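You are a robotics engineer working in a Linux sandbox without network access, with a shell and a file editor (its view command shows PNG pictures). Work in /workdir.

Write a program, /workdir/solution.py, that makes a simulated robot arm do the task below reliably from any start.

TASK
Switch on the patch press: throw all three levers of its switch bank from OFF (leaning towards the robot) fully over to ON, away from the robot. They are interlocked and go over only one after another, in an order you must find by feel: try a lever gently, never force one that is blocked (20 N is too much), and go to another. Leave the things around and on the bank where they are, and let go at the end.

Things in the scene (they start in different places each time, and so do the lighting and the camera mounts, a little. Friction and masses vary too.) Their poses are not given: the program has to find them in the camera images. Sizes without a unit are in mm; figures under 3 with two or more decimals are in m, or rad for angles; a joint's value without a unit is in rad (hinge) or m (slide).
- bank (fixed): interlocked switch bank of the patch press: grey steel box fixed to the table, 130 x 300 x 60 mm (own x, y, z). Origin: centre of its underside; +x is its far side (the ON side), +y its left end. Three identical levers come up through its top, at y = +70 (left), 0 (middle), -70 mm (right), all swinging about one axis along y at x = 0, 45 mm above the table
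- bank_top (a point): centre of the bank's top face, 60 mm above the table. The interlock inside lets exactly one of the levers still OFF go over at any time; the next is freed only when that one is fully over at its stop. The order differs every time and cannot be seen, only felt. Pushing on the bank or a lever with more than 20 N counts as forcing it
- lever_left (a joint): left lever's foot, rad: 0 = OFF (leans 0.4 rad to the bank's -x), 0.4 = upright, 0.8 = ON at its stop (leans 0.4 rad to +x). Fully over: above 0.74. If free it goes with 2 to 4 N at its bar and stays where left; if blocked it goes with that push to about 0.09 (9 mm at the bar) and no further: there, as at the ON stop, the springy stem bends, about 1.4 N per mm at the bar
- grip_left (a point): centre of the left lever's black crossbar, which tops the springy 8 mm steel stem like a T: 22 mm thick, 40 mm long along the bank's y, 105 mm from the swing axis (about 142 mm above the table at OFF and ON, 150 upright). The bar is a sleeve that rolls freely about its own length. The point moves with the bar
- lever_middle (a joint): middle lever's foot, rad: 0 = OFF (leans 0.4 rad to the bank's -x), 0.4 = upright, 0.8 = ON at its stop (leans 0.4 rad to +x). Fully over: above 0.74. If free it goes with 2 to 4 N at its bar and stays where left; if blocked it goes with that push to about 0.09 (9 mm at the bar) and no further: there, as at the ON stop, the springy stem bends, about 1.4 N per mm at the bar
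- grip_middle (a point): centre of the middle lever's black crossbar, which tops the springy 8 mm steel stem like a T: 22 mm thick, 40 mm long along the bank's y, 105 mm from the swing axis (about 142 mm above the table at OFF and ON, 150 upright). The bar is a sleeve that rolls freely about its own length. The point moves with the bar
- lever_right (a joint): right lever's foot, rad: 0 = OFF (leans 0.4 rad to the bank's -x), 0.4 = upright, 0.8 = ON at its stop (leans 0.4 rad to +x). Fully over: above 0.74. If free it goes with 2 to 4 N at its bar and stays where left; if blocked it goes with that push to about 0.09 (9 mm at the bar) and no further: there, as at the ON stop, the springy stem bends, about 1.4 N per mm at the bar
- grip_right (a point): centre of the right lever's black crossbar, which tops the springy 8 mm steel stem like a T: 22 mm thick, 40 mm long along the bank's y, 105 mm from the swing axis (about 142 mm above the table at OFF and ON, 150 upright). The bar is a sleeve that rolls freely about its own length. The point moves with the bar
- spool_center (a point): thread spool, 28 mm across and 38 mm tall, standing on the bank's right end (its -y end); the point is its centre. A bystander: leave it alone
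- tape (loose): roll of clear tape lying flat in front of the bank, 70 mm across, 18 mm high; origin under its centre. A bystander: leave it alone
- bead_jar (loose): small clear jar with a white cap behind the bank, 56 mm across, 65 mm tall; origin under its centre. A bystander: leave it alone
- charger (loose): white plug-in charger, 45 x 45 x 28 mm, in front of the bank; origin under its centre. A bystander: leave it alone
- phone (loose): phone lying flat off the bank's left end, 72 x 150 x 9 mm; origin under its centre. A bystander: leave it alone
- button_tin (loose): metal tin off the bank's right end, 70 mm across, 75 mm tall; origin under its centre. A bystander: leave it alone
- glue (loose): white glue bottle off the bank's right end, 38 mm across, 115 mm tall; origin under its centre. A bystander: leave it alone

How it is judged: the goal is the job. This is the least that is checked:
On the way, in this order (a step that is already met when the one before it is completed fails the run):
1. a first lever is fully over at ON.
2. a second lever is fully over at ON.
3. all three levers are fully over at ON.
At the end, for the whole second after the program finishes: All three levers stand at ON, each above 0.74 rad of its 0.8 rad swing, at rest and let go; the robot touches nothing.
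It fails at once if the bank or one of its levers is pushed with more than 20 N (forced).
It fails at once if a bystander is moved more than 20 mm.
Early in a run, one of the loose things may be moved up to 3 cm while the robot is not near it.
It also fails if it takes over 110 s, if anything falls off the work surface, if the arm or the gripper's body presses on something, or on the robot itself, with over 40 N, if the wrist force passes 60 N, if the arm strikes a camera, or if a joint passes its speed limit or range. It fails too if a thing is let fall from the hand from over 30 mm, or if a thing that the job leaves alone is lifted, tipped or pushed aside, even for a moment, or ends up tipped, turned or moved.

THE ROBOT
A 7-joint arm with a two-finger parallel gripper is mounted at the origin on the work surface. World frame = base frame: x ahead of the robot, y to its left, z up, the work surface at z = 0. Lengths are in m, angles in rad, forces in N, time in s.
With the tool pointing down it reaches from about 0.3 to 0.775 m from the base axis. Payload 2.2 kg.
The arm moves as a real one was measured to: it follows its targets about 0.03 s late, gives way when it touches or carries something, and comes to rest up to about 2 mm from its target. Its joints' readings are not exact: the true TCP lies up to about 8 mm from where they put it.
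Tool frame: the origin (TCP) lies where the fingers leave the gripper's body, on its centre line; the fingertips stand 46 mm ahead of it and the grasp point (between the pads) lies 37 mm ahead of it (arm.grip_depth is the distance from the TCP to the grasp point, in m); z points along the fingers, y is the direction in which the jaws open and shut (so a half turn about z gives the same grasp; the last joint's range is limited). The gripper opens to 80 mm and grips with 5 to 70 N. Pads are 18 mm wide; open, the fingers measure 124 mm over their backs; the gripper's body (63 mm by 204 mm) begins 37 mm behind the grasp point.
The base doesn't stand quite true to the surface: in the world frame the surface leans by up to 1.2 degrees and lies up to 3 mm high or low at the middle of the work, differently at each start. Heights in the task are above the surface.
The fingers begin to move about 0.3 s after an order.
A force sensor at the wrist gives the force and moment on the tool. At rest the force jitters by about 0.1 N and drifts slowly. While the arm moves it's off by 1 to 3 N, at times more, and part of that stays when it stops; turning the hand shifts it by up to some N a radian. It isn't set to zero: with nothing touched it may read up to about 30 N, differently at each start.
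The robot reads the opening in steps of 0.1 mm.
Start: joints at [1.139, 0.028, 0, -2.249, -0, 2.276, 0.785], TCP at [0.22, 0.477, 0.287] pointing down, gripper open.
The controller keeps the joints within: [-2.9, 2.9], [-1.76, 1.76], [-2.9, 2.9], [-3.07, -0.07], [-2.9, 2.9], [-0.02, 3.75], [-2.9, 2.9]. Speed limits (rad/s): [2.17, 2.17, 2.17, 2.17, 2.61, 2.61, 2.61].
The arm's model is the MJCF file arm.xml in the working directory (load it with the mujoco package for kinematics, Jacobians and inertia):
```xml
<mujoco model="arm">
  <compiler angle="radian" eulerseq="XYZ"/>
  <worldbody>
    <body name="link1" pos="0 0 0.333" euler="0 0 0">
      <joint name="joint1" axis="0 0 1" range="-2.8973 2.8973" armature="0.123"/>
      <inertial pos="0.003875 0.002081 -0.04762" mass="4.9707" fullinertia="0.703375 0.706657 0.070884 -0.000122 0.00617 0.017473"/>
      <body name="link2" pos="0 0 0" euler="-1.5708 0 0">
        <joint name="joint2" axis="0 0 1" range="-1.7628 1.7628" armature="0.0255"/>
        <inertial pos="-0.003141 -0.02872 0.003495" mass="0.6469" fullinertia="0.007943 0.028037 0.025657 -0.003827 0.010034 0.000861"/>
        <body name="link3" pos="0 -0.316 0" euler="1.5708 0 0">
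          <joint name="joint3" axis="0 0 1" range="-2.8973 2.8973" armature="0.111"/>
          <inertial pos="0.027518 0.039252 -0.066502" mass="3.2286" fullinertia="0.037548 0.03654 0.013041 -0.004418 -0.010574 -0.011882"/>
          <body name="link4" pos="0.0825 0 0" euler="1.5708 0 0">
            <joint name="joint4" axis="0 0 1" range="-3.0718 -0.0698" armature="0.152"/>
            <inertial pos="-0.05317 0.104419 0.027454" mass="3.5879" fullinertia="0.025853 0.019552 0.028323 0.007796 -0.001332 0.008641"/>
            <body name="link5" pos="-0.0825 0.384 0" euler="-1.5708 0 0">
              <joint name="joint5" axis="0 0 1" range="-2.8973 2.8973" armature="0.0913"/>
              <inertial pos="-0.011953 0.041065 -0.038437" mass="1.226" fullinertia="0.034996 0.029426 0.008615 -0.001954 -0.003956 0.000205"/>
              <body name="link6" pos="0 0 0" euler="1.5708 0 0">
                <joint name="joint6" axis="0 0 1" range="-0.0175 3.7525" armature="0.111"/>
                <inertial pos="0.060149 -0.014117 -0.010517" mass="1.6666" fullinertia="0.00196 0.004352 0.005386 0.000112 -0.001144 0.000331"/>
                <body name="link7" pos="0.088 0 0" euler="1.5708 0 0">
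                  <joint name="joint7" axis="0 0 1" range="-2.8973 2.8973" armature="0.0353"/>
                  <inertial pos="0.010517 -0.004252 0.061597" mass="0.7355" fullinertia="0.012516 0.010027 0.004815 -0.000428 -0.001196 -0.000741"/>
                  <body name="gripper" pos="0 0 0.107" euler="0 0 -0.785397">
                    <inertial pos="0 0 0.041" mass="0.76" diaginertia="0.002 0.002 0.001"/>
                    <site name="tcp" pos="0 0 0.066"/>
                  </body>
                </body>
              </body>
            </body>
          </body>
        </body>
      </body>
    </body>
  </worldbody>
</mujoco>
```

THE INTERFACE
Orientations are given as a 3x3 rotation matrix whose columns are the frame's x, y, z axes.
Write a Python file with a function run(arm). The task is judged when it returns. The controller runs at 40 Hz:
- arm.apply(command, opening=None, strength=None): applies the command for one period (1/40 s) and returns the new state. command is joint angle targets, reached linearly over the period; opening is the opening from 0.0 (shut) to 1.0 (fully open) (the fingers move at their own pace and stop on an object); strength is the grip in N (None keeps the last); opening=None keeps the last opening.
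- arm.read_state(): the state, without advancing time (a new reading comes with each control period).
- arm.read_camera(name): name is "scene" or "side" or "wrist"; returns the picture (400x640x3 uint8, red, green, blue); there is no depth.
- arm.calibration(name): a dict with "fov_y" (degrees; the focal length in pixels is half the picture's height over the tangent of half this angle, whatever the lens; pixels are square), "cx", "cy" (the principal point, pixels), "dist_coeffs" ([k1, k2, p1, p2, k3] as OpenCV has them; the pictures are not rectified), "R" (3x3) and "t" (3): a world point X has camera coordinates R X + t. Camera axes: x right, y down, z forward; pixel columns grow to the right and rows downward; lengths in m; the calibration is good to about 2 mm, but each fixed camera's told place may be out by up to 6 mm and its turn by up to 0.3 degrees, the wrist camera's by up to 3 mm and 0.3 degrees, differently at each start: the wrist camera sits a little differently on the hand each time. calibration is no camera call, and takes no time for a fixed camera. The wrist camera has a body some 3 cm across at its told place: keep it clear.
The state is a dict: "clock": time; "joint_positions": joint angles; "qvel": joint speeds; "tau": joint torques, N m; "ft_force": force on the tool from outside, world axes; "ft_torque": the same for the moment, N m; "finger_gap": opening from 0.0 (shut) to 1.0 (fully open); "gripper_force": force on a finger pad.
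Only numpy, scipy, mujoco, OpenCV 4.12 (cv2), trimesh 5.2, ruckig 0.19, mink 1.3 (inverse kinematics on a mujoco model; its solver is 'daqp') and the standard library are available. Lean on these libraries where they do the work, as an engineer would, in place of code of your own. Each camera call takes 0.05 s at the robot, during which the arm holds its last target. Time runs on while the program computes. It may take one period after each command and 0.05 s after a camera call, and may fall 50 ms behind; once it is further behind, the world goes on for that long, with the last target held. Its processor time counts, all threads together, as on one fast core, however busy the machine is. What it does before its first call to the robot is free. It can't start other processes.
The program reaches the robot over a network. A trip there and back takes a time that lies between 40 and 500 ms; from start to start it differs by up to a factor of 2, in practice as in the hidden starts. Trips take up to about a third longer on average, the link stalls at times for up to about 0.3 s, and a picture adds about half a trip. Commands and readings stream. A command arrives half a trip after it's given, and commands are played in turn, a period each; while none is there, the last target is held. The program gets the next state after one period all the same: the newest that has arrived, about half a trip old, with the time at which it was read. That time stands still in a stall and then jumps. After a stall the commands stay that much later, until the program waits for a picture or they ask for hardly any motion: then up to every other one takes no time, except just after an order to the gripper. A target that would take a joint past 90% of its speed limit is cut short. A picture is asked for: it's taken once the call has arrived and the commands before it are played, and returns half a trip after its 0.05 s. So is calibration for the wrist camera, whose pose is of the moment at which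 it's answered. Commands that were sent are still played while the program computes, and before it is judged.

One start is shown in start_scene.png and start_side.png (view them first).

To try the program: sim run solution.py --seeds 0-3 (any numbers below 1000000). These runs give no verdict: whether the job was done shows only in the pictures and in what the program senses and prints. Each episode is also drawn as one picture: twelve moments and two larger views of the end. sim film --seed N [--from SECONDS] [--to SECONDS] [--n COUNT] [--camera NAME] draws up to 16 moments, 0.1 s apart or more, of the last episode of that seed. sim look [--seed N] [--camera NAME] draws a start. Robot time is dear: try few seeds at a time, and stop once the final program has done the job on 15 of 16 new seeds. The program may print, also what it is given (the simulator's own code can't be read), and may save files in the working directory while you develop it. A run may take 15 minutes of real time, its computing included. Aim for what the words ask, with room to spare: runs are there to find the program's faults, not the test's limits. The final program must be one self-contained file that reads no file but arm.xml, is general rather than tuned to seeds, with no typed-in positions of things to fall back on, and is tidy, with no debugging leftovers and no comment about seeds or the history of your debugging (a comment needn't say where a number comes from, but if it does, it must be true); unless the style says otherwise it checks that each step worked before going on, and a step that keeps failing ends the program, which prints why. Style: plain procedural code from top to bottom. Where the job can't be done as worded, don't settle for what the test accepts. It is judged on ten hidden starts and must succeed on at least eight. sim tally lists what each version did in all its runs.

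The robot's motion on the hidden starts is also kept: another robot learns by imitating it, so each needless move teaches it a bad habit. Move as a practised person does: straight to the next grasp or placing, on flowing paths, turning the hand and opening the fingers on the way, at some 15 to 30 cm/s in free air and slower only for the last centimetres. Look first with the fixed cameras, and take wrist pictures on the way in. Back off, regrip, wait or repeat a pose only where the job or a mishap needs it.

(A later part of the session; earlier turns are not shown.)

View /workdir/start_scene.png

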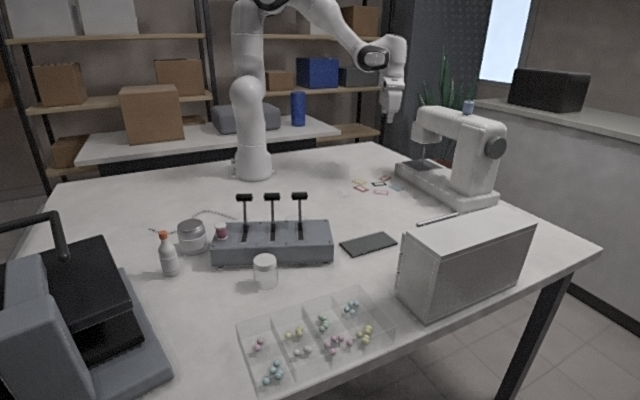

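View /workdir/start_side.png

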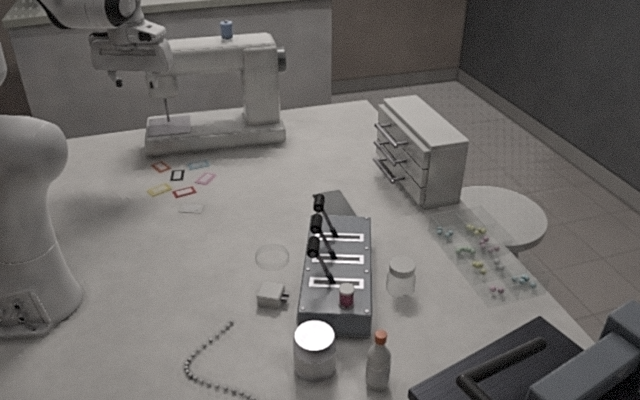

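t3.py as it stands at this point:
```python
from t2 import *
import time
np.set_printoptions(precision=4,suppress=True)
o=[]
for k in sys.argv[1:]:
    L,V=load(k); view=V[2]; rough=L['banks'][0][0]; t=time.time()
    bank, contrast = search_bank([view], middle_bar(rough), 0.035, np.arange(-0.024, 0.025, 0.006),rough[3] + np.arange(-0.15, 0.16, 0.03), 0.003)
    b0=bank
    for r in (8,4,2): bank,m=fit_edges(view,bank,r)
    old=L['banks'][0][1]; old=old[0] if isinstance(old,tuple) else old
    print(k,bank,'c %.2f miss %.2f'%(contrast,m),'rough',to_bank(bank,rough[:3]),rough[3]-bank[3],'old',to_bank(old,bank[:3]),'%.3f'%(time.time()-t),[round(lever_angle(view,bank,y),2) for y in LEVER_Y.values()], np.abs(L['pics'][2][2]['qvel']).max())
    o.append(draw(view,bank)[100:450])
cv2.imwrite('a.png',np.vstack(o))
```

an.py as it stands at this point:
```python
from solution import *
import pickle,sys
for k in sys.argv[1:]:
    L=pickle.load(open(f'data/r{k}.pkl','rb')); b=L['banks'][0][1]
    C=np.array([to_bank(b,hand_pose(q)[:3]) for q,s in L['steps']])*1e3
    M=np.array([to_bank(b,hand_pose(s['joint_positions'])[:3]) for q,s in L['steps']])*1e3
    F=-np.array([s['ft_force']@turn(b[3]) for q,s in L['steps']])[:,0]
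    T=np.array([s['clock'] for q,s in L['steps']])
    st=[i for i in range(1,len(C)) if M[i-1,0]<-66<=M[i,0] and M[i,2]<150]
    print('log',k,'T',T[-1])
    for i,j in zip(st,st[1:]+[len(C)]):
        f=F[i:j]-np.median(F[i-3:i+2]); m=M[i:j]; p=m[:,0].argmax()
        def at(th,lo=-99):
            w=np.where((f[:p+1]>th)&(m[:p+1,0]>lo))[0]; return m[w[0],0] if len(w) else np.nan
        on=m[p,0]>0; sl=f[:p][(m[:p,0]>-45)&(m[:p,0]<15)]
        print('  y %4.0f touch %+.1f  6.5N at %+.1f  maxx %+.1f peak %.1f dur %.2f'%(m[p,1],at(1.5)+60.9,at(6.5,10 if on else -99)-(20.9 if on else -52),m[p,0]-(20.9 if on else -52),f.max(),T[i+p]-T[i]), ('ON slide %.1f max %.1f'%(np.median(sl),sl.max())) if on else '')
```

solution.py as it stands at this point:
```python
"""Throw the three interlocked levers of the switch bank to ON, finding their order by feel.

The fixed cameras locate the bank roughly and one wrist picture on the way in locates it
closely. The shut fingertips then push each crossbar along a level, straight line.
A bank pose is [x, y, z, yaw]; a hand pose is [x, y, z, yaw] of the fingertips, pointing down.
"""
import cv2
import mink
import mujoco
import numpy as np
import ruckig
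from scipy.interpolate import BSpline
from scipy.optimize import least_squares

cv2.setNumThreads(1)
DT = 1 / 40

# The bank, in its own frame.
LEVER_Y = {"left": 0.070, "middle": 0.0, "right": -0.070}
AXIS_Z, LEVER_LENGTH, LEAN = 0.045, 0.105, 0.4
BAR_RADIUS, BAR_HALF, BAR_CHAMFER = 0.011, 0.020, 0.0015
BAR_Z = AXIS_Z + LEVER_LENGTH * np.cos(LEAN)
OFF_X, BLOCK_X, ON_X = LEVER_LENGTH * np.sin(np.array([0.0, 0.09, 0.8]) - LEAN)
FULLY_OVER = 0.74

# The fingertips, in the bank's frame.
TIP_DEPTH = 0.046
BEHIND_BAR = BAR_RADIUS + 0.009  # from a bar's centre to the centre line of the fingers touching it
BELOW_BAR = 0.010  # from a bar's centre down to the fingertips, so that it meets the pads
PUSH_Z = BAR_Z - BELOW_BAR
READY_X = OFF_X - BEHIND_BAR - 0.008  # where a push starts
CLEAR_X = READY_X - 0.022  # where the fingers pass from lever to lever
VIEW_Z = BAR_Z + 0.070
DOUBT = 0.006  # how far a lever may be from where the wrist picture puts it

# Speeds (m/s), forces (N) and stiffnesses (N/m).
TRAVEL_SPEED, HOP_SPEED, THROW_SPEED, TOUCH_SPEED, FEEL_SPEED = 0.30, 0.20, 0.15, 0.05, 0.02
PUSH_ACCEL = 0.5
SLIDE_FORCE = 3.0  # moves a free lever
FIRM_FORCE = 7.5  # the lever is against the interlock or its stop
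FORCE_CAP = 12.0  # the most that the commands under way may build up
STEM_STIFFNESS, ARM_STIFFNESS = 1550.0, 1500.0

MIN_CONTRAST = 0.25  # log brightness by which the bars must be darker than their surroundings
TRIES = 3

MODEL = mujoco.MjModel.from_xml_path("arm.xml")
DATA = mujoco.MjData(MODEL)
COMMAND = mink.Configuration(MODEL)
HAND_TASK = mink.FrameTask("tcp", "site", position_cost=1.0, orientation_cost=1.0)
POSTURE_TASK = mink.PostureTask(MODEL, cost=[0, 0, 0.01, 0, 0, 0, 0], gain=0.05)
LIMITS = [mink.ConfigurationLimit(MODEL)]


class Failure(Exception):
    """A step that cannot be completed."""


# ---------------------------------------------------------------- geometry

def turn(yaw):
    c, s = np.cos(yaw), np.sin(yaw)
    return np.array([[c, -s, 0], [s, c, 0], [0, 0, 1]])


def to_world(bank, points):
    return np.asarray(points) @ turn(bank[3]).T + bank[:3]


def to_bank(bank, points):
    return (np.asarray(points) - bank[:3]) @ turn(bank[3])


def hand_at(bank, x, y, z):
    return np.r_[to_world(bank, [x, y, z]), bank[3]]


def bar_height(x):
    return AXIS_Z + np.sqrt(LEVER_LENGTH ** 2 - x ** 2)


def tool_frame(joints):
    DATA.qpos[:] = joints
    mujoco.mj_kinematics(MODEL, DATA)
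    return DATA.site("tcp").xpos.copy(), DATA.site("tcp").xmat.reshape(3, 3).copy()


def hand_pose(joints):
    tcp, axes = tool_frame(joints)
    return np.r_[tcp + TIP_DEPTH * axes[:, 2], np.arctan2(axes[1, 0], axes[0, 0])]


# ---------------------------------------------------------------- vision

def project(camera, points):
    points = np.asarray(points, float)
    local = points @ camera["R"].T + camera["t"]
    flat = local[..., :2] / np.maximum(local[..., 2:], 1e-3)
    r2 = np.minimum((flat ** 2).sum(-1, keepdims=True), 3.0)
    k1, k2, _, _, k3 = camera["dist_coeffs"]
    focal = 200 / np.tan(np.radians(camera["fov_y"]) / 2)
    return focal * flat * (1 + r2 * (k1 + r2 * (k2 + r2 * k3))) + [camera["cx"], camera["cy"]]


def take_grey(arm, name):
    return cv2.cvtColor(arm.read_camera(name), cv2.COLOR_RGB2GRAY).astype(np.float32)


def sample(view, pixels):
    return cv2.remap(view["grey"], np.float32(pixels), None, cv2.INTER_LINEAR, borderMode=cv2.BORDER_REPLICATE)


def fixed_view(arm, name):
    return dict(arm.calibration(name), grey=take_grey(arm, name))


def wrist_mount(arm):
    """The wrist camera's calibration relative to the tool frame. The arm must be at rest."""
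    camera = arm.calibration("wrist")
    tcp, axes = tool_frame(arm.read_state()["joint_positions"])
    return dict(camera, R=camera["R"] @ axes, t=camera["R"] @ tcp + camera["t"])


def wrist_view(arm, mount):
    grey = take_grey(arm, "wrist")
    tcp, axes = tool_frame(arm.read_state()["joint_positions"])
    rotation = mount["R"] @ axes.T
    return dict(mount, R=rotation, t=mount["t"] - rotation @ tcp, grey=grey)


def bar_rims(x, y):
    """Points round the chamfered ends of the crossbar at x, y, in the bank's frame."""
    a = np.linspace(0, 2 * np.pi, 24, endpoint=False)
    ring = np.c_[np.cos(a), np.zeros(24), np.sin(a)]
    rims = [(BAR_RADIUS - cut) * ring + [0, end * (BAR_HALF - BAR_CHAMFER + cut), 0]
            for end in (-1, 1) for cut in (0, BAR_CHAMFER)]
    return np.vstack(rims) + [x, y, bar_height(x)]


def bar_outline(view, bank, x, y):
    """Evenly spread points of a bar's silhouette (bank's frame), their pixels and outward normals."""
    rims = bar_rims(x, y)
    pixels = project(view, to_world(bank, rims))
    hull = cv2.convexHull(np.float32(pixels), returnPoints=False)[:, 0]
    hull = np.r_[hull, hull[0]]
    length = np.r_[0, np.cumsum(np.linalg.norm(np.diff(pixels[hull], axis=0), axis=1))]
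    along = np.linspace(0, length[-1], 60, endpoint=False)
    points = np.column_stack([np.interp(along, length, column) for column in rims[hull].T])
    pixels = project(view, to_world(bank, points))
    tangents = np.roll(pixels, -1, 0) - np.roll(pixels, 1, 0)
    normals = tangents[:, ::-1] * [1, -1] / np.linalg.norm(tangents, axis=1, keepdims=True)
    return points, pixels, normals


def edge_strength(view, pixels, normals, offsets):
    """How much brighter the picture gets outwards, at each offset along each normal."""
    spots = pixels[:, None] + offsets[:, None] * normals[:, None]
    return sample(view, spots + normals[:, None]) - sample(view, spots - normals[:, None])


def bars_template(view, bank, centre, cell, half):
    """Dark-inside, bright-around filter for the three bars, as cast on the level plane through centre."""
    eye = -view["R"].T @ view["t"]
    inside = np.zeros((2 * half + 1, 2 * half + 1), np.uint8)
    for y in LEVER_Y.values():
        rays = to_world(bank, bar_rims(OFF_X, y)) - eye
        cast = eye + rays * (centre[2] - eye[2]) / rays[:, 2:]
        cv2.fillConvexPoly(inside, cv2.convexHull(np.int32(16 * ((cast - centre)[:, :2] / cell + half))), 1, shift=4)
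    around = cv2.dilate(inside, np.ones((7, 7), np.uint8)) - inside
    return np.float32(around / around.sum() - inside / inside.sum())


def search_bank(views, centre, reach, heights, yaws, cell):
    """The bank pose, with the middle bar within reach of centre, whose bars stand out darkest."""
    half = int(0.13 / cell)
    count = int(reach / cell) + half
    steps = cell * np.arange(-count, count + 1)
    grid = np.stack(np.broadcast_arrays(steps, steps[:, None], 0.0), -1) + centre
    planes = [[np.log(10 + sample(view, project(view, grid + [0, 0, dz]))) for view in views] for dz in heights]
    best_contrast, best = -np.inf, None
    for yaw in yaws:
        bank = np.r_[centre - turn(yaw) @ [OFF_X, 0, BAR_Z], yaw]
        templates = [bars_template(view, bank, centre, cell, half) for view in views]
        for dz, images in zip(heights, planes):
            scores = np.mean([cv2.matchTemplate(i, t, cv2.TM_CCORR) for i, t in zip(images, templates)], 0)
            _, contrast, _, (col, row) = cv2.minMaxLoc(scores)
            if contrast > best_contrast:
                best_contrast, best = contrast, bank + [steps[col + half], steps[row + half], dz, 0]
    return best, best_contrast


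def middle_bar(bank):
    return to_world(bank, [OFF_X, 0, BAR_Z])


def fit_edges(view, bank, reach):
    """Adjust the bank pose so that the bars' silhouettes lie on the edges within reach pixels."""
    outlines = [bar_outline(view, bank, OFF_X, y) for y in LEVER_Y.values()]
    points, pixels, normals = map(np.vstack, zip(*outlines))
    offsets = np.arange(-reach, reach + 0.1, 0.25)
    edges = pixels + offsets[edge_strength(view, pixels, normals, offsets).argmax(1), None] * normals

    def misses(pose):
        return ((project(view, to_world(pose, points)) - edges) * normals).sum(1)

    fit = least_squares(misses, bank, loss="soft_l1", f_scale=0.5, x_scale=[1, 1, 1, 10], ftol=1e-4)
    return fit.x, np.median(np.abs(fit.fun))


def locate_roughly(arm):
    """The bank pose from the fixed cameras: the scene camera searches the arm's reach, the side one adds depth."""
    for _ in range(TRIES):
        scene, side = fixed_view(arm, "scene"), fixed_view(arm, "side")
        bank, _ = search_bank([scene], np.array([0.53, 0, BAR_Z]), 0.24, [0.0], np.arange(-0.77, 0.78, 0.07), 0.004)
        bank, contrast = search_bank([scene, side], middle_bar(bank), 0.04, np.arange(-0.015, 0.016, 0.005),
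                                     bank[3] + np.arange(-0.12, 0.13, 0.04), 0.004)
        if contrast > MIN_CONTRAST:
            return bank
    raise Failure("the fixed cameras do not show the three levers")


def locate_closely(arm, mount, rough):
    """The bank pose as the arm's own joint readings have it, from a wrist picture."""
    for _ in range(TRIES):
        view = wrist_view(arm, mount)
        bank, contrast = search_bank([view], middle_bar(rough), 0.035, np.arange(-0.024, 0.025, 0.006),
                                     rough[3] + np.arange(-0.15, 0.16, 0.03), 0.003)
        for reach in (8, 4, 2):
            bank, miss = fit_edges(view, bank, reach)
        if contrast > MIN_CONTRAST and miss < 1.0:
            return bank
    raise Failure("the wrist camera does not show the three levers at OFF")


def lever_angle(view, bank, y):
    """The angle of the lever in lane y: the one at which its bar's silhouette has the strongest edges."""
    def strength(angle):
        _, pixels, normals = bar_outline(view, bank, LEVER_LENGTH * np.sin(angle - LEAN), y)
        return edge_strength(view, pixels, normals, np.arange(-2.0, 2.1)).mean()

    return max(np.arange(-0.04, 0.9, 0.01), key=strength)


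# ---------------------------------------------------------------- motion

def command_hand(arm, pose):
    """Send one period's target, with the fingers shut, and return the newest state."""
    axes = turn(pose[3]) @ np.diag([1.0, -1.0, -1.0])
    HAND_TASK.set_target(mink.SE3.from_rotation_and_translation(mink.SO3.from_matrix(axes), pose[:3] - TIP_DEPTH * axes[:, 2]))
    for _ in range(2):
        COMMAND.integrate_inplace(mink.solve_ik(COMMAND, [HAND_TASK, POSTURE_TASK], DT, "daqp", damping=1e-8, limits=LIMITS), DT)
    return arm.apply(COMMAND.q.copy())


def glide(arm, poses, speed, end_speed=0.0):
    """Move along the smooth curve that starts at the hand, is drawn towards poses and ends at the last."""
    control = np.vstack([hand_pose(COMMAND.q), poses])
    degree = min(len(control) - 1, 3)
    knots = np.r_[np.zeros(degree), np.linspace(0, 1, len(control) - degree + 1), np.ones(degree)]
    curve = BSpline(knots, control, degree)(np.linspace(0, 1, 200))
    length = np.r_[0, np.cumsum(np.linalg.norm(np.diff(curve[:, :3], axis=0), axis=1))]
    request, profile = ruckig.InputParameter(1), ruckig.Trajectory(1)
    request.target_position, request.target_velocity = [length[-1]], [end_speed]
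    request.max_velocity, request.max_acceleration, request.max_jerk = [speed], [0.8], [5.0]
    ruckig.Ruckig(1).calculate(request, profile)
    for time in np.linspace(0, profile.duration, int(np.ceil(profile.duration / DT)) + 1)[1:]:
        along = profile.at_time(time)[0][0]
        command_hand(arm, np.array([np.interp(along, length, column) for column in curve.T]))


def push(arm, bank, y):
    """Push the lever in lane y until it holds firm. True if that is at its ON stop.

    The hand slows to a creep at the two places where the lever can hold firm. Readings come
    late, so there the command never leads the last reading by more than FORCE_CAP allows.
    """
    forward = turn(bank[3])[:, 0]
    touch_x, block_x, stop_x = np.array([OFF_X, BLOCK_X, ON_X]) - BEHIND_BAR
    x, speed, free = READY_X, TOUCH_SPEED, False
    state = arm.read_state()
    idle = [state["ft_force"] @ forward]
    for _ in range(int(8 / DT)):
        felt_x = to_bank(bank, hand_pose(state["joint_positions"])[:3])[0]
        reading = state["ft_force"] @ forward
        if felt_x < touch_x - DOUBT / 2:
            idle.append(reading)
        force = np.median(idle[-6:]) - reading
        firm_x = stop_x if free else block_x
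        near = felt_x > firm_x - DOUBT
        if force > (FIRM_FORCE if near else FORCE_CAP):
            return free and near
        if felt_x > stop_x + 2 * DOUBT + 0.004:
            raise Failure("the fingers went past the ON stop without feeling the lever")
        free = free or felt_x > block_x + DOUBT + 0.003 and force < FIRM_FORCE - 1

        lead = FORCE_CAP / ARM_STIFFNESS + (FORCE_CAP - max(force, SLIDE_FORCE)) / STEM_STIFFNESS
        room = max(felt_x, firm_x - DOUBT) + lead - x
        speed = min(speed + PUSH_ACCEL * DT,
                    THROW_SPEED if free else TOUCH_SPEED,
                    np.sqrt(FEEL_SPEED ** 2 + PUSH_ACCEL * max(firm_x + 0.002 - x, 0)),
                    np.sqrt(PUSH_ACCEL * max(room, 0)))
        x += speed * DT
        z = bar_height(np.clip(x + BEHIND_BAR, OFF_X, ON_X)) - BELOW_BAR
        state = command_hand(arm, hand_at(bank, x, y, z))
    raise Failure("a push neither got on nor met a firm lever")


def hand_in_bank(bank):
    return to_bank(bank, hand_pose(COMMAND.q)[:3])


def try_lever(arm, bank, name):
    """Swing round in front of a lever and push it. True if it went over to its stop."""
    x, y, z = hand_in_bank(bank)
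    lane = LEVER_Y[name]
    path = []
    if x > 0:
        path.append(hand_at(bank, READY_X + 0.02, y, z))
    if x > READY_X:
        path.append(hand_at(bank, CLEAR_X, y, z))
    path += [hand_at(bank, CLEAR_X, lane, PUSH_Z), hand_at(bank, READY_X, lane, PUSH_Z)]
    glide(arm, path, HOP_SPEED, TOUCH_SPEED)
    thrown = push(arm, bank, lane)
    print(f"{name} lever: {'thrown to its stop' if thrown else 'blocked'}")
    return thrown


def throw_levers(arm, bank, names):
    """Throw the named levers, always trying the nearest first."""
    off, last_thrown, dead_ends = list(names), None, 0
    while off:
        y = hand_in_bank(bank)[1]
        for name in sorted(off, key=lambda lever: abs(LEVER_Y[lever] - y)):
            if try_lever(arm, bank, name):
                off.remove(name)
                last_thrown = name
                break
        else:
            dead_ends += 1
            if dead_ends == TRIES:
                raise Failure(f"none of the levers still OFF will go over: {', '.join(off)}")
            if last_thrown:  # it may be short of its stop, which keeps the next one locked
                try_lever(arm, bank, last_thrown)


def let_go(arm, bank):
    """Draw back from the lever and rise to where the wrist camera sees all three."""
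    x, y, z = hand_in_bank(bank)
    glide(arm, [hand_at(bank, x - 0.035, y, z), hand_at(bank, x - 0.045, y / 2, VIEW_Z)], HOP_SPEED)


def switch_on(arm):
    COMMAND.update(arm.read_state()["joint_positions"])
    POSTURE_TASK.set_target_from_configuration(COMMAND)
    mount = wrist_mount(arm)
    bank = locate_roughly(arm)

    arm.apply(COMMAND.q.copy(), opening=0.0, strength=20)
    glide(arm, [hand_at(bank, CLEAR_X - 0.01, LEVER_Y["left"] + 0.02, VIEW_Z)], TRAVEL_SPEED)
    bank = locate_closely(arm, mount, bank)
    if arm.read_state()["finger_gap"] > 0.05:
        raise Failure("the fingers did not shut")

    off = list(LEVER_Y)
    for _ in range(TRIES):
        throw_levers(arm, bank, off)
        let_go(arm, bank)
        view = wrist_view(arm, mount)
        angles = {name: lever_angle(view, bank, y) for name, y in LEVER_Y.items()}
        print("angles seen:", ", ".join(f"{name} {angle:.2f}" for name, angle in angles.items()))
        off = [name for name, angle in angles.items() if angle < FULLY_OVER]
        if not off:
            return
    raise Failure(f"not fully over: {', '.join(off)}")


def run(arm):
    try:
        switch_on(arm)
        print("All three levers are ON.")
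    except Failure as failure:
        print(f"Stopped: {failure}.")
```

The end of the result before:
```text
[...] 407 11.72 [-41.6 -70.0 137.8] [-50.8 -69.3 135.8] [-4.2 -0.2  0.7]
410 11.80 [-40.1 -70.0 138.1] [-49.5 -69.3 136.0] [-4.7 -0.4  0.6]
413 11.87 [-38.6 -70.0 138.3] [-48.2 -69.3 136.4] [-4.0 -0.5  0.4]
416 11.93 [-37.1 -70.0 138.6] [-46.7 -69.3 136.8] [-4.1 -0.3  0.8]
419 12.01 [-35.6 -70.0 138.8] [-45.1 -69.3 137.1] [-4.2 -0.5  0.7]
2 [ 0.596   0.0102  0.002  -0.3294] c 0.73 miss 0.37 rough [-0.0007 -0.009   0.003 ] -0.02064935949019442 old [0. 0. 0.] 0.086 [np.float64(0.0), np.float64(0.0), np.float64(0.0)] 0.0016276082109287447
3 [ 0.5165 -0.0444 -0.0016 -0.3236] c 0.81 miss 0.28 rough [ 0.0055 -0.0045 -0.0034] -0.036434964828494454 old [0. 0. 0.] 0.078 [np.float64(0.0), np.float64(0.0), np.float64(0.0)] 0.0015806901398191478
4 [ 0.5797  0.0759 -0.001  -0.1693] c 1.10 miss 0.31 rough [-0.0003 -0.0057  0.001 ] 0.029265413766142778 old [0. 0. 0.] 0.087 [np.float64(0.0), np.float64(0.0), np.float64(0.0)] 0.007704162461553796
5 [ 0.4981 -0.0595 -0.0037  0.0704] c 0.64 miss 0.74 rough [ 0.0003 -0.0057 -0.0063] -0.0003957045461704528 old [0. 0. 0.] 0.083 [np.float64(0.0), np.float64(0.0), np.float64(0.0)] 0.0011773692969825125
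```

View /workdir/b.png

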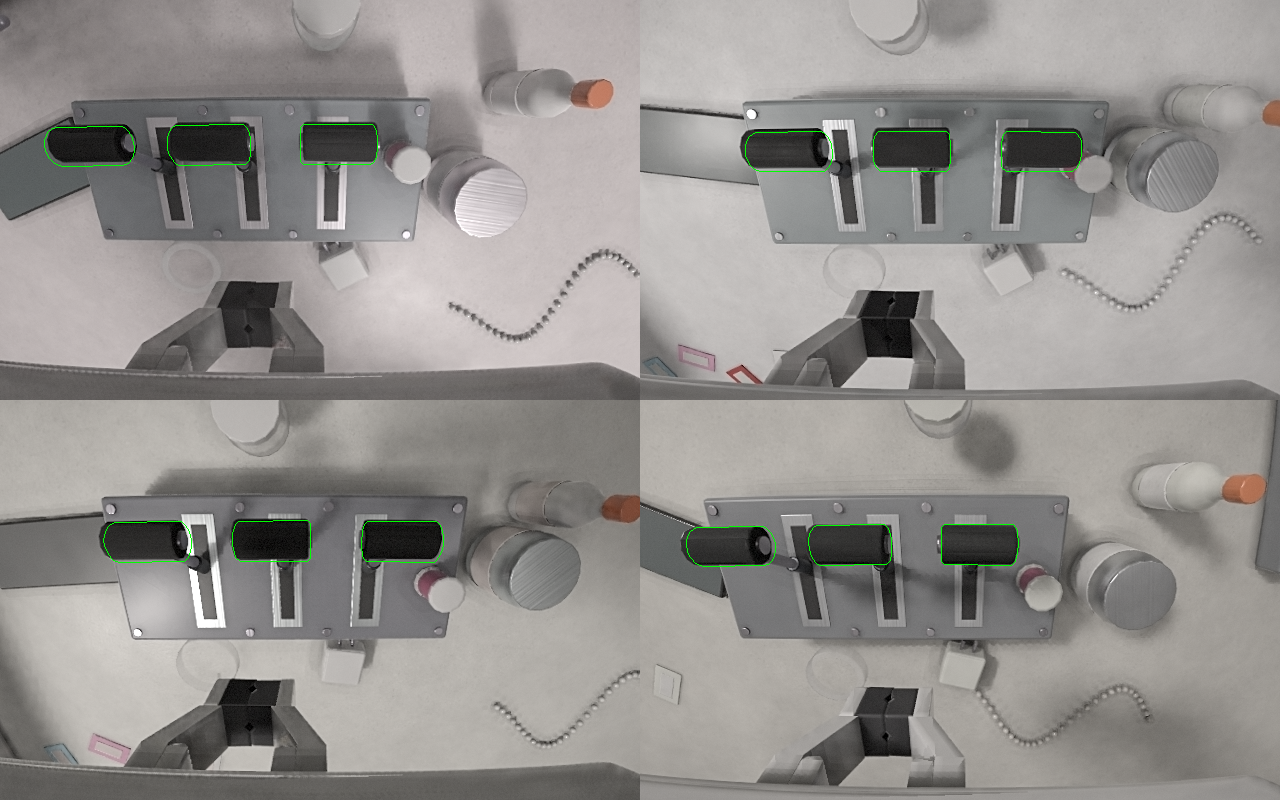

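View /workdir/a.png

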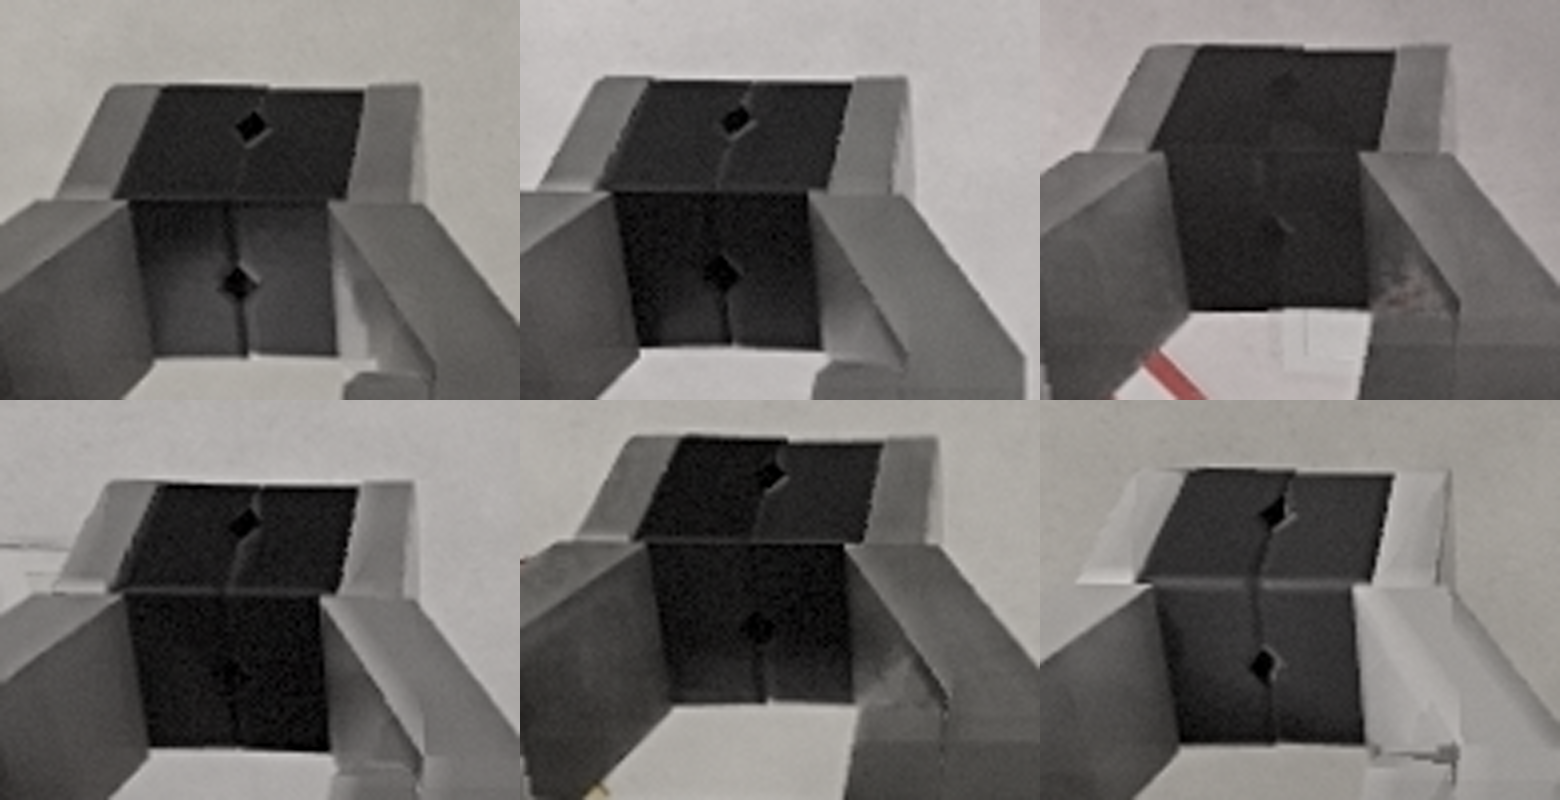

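```bash
cd /workdir; python - <<'E'
s=open('solution.py').read()
a=s.index("def push("); b=s.index("def hand_in_bank")
s=s[:a]+'''def push(arm, bank, y):
    """Push the lever in lane y until it holds firm. True if that is at its ON stop.

    The hand slows to a creep at the two places where the lever can hold firm. Readings come
    late, so there the command never leads the last reading by more than FORCE_CAP allows.
    """
    forward = turn(bank[3])[:, 0]
    touch_x, block_x, stop_x = np.array([OFF_X, BLOCK_X, ON_X]) - BEHIND_BAR
    x, speed, free = READY_X, TOUCH_SPEED, False
    state = arm.read_state()
    idle = [state["ft_force"] @ forward]
    for _ in range(int(PUSH_TIMEOUT / DT)):
        felt_x = to_bank(bank, hand_pose(state["joint_positions"])[:3])[0]
        reading = state["ft_force"] @ forward
        if felt_x < touch_x - DOUBT / 2:
            idle.append(reading)
        force = np.median(idle[-6:]) - reading
        # Less the stem's bend, the hand's progress is that of the lever's foot.
        foot_x = felt_x - max(force, SLIDE_FORCE) / STEM_STIFFNESS
        free = free or foot_x > block_x + DOUBT
        firm_x = stop_x if free else block_x
        near = foot_x > firm_x - DOUBT
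        if force > (FIRM_FORCE if near else FORCE_CAP):
            return free and near
        if foot_x > stop_x + 2 * DOUBT:
            raise Failure("the fingers went past the ON stop without feeling the lever")

        room = max(foot_x, firm_x - DOUBT / 2) + FORCE_CAP * (1 / STEM_STIFFNESS + 1 / ARM_STIFFNESS) - x
        creep_x = firm_x + SLIDE_FORCE * (1 / STEM_STIFFNESS + 1 / ARM_STIFFNESS)
        speed = min(speed + PUSH_ACCEL * DT,
                    THROW_SPEED if free else TOUCH_SPEED,
                    np.sqrt(FEEL_SPEED ** 2 + PUSH_ACCEL * max(creep_x - x, 0)),
                    np.sqrt(PUSH_ACCEL * max(room, 0)))
        x += speed * DT
        z = bar_height(np.clip(x + BEHIND_BAR, OFF_X, ON_X)) - BELOW_BAR
        state = command_hand(arm, hand_at(bank, x, y, z))
    raise Failure("a push neither got on nor met a firm lever")


'''.replace("(1 / STEM_STIFFNESS + 1 / ARM_STIFFNESS)","GIVE")+s[b:]
s=s.replace("STEM_STIFFNESS, ARM_STIFFNESS = 1550.0, 1500.0\n","STEM_STIFFNESS, ARM_STIFFNESS = 1500.0, 1600.0\nGIVE = 1 / STEM_STIFFNESS + 1 / ARM_STIFFNESS  # command travel per newton against a firm lever\nPUSH_TIMEOUT = 8.0  # s\n")
s=s.replace("BAR_RADIUS + 0.009 ","BAR_RADIUS + 0.008 ").replace("DOUBT = 0.006  # how far a lever may be","DOUBT = 0.008  # the most that a lever may be")
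s=s.replace("READY_X = OFF_X - BEHIND_BAR - 0.008","READY_X = OFF_X - BEHIND_BAR - 0.009")
s=s.replace("for reach in (8, 4, 2):","for reach in (8, 4, 4):").replace("miss < 1.0","miss < MAX_MISS").replace("TRIES = 3","MAX_MISS = 1.5  # median pixels between the bars' fitted silhouettes and the picture's edges\nTRIES = 3")
s=s.replace("push each crossbar along a level, straight line","push each crossbar along its arc")
open('solution.py','w').write(s)
E
sed -i 's/(8,4,2)/(8,4,4)/' t3.py; python t3.py 0 1 2 3 4 5
rm pics/look_*; for s in $(seq 100 135); do sim look --seed $s >/dev/null; done
cat > t4.py <<'E'
from solution import *
import solution as S, pickle, glob
cam=pickle.load(open('data/p0.pkl','rb'))['scene'][1]; o=[]
for f in sorted(glob.glob('pics/look_*')):
    im=cv2.imread(f); v=dict(cam,grey=cv2.cvtColor(im,cv2.COLOR_BGR2GRAY).astype(np.float32))
    b,c=search_bank([v], np.array([0.53, 0, BAR_Z]), 0.24, [0.0], np.arange(-0.77, 0.78, 0.07), 0.004)
    for y in LEVER_Y.values(): cv2.circle(im,tuple(int(u) for u in project(v,to_world(b,[OFF_X,y,BAR_Z]))),2,(0,255,0),-1)
    im=im[140:290,170:430].copy(); cv2.putText(im,'%.2f'%c,(5,145),0,.6,(0,0,255),2); o.append(im)
cv2.imwrite('b.png',np.vstack([np.hstack(o[i:i+6]) for i in range(0,36,6)]))
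# clearance of the hops
bank=np.array([.53,0,0,0.]); COMMAND.update(np.array([0,0.2,0,-2.2,0,2.4,.785])); POSTURE_TASK.set_target_from_configuration(COMMAND)
class A:
    def apply(s,q): P.append(hand_in_bank(bank))
S.push=lambda *a:False
for x0,z0 in((-.035,.139),(.037,.132),(-.008,VIEW_Z)):
  for n0,n1 in(('left','middle'),('left','right')):
    P=[]
    for _ in range(20): command_hand(A(),hand_at(bank,x0,LEVER_Y[n0],z0))
    P=[]; try_lever(A(),bank,n1); P=np.array(P)
    d=[np.linalg.norm(np.maximum(np.c_[abs(P[:,0]-OFF_X)-.0215,abs(P[:,1]-y)-.042,P[:,2]-.153],0),axis=1).min() for n,y in LEVER_Y.items()]
    print(x0,n1,np.round(d,4),len(P)*DT)
E
python t4.py | grep -v lever
```

View /workdir/b.png

View /workdir/a.png

```text
0 [ 0.5594 -0.0503  0.003  -0.3796] c 0.97 miss 0.50 rough [ 0.0038 -0.0085  0.007 ] -0.010351142402738933 old [0.001  0.0018 0.005 ] 0.079 [np.float64(0.0), np.float64(0.0), np.float64(0.0)] 0.0019015151346777528
1 [0.5466 0.1161 0.0026 0.3663] c 0.69 miss 0.27 rough [ 0.0018 -0.0103 -0.0076] 0.01371435561331047 old [ 0.0002 -0.0002  0.0036] 0.076 [np.float64(0.0), np.float64(0.0), np.float64(0.0)] 0.0024042661097177327
2 [ 0.596   0.0102  0.002  -0.3294] c 0.73 miss 0.42 rough [-0.0007 -0.009   0.003 ] -0.02064631176174786 old [0. 0. 0.] 0.081 [np.float64(0.0), np.float64(0.0), np.float64(0.0)] 0.0016276082109287447
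3 [ 0.5164 -0.0444 -0.0017 -0.3236] c 0.81 miss 0.28 rough [ 0.0055 -0.0044 -0.0033] -0.03641663330884015 old [-0.     -0.0001 -0.0001] 0.085 [np.float64(0.0), np.float64(0.0), np.float64(0.0)] 0.0015806901398191478
4 [ 0.5797  0.0758 -0.001  -0.1692] c 1.10 miss 0.34 rough [-0.0003 -0.0057  0.001 ] 0.029161317620475302 old [ 0. -0.  0.] 0.087 [np.float64(0.0), np.float64(0.0), np.float64(0.0)] 0.007704162461553796
5 [ 0.4981 -0.0595 -0.0037  0.0707] c 0.64 miss 0.73 rough [ 0.0002 -0.0057 -0.0063] -0.0006598136576874553 old [0. 0. 0.] 0.085 [np.float64(0.0), np.float64(0.0), np.float64(0.0)] 0.0011773692969825125
-0.035 middle [0.     0.0065 0.0287] 0.875
-0.035 right [0.     0.007  0.0065] 1.175
0.037 middle [0.     0.0065 0.0287] 1.2750000000000001
0.037 right [0.     0.014  0.0065] 1.5750000000000002
-0.008 middle [0.02   0.0065 0.0287] 1.125
-0.008 right [0.0322 0.0185 0.0065] 1.35
```

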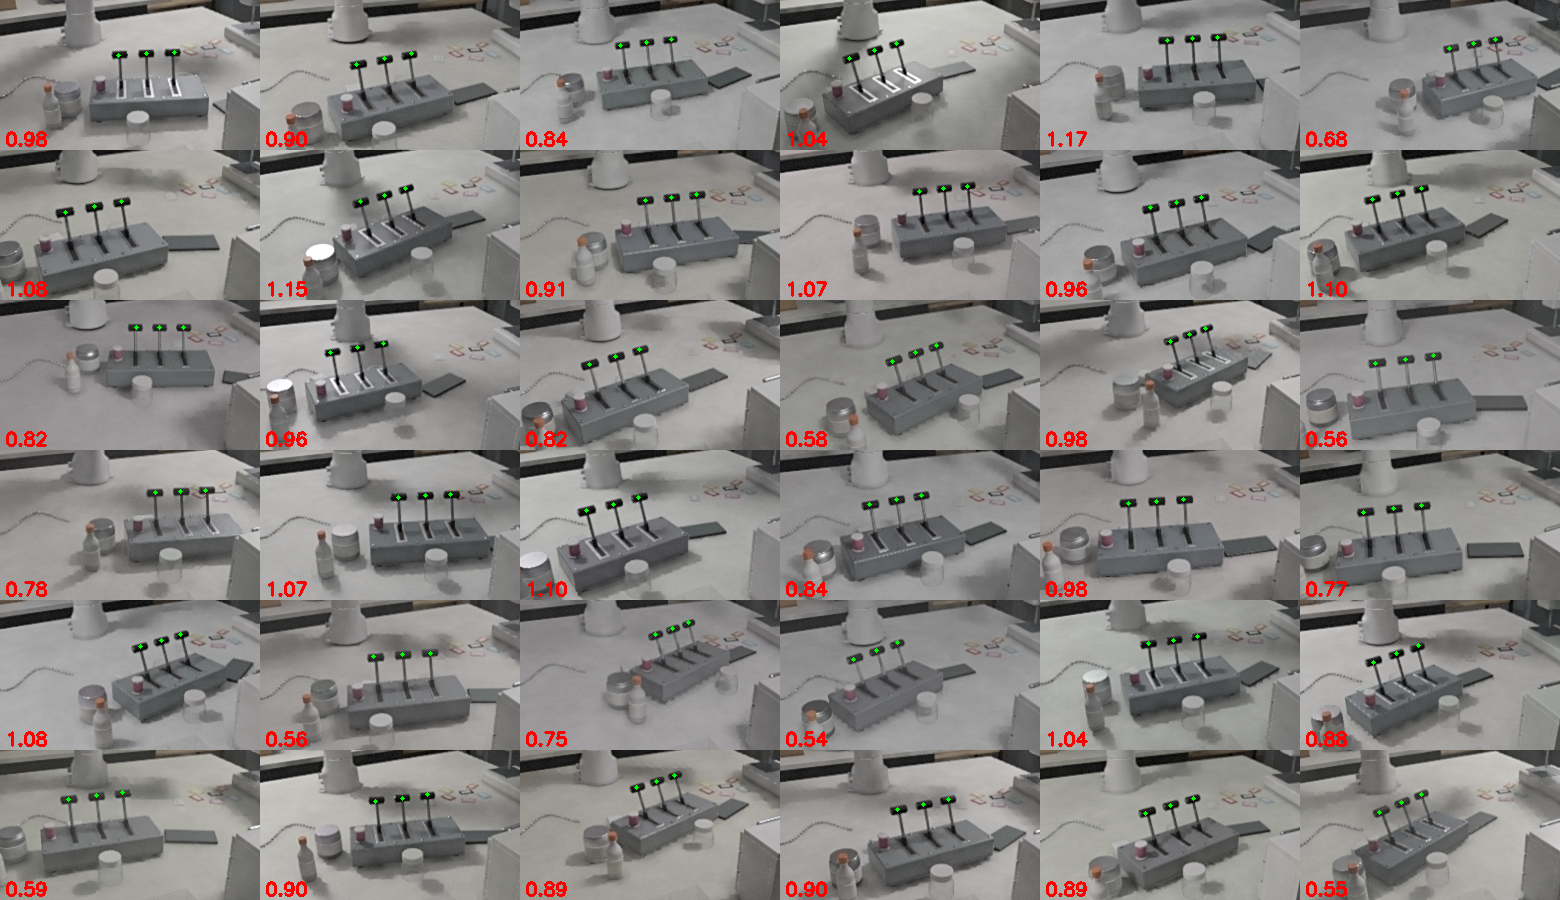

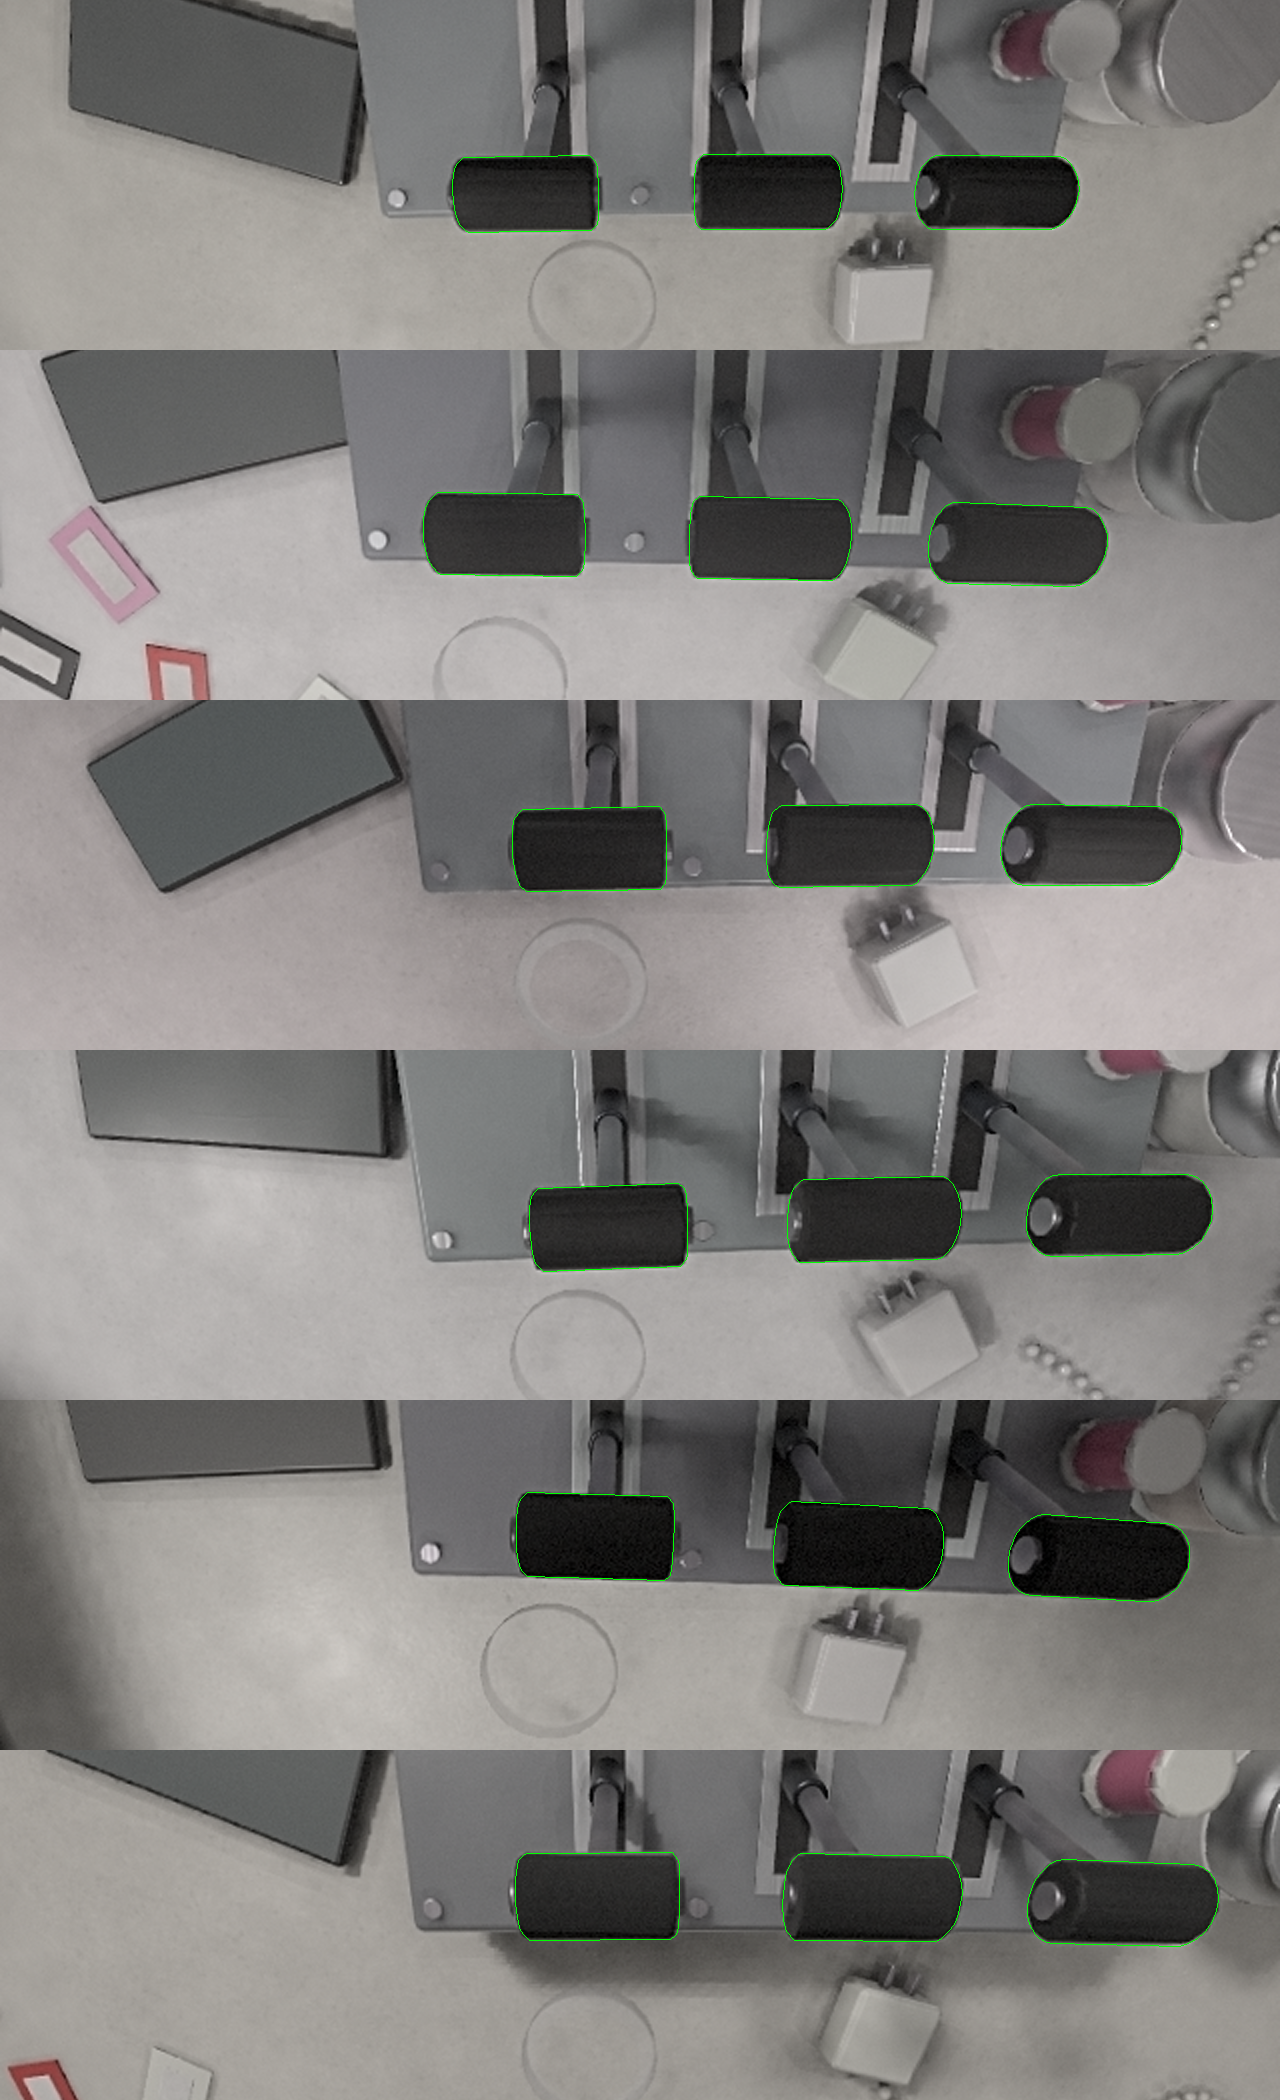

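```bash
cd /workdir; python - <<'E'
s=open('solution.py').read()
s=s.replace('hand_at(bank, CLEAR_X - 0.01, LEVER_Y["left"] + 0.02, VIEW_Z)','hand_at(bank, VIEW_X, LEVER_Y["left"] + 0.005, VIEW_Z)')
s=s.replace('''CLEAR_X = READY_X - 0.022  # where the fingers pass from lever to lever
VIEW_Z = BAR_Z + 0.070''','''VIEW_X, VIEW_Z = READY_X - 0.030, BAR_Z + 0.070  # where the wrist camera sees all three bars''')
s=s.replace('''    path = []
''','''    clear_x = READY_X - 0.015 - 0.14 * abs(lane - y)  # a longer swing bows out further from the bars
    path = []
''').replace("hand_at(bank, CLEAR_X","hand_at(bank, clear_x")
open('solution.py','w').write(s)
E
python t4.py | grep -v lever
cat > fault.py <<'E'

class Cut(Exception): pass
_push, _cmd = push, command_hand
count=[0]
def push(arm, bank, y):
    def cmd(a,pose):
        if count[0] in (0,3) and to_bank(bank,pose[:3])[0]>0.005: raise Cut
        return _cmd(a,pose)
    globals()['command_hand']=cmd
    try: r=_push(arm,bank,y)
    except Cut: print('(cut short)'); r=True
    globals()['command_hand']=_cmd
    count[0]+=r
    return r
E
cat solution.py fault.py tail.py > devf.py; sim run devf.py --seeds 6; python an.py 6
```

```text
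-0.035 middle [0.     0.0065 0.0287] 0.875
-0.035 right [0.     0.0131 0.0065] 1.225
0.037 middle [0.     0.0065 0.0287] 1.3
0.037 right [0.     0.019  0.0065] 1.6500000000000001
-0.008 middle [0.0218 0.0065 0.0287] 1.125
-0.008 right [0.0363 0.0258 0.0065] 1.4000000000000001
seed 6: ran (30.12 s, 0.27 s of it while the program computed)
  peaks (forces smoothed over 0.04 s; joint_speed as a share of its limit): {'wrist_N': 12.2, 'joint_speed': 0.39}
  printed:
    (cut short)
    left lever: thrown to its stop
    middle lever: blocked
    right lever: blocked
    left lever: thrown to its stop
    middle lever: blocked
    right lever: thrown to its stop
    (cut short)
    middle lever: thrown to its stop
    angles seen: left 0.81, middle 0.63, right 0.81
    middle lever: thrown to its stop
    angles seen: left 0.81, middle 0.81, right 0.81
    All three levers are ON.
    log 6
seed 6 drawn, picture: /workdir/pics/film_9_6.png
1 run
log 6 T 28.3167
  y   70 touch +2.0  6.5N at +nan  maxx -15.3 peak 5.0 dur 1.52 ON slide 3.2 max 5.0
  y    1 touch +3.4  6.5N at +5.5  maxx +8.9 peak 10.8 dur 0.91 
  y  -70 touch +2.8  6.5N at +6.3  maxx +9.5 peak 10.7 dur 0.98 
  y   70 touch +31.9  6.5N at +4.9  maxx +8.6 peak 12.3 dur 2.48 ON slide 0.2 max 3.0
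  y    1 touch +11.5  6.5N at +5.5  maxx +9.6 peak 11.3 dur 1.03 
  y  -70 touch +11.9  6.5N at +5.9  maxx +9.4 peak 12.9 dur 2.55 ON slide 4.0 max 6.4
  y    0 touch +11.1  6.5N at +nan  maxx -15.4 peak 5.8 dur 1.70 ON slide 3.7 max 5.8
  y    1 touch +68.8  6.5N at +5.0  maxx +8.8 peak 12.4 dur 2.42 ON slide 0.4 max 3.3
```

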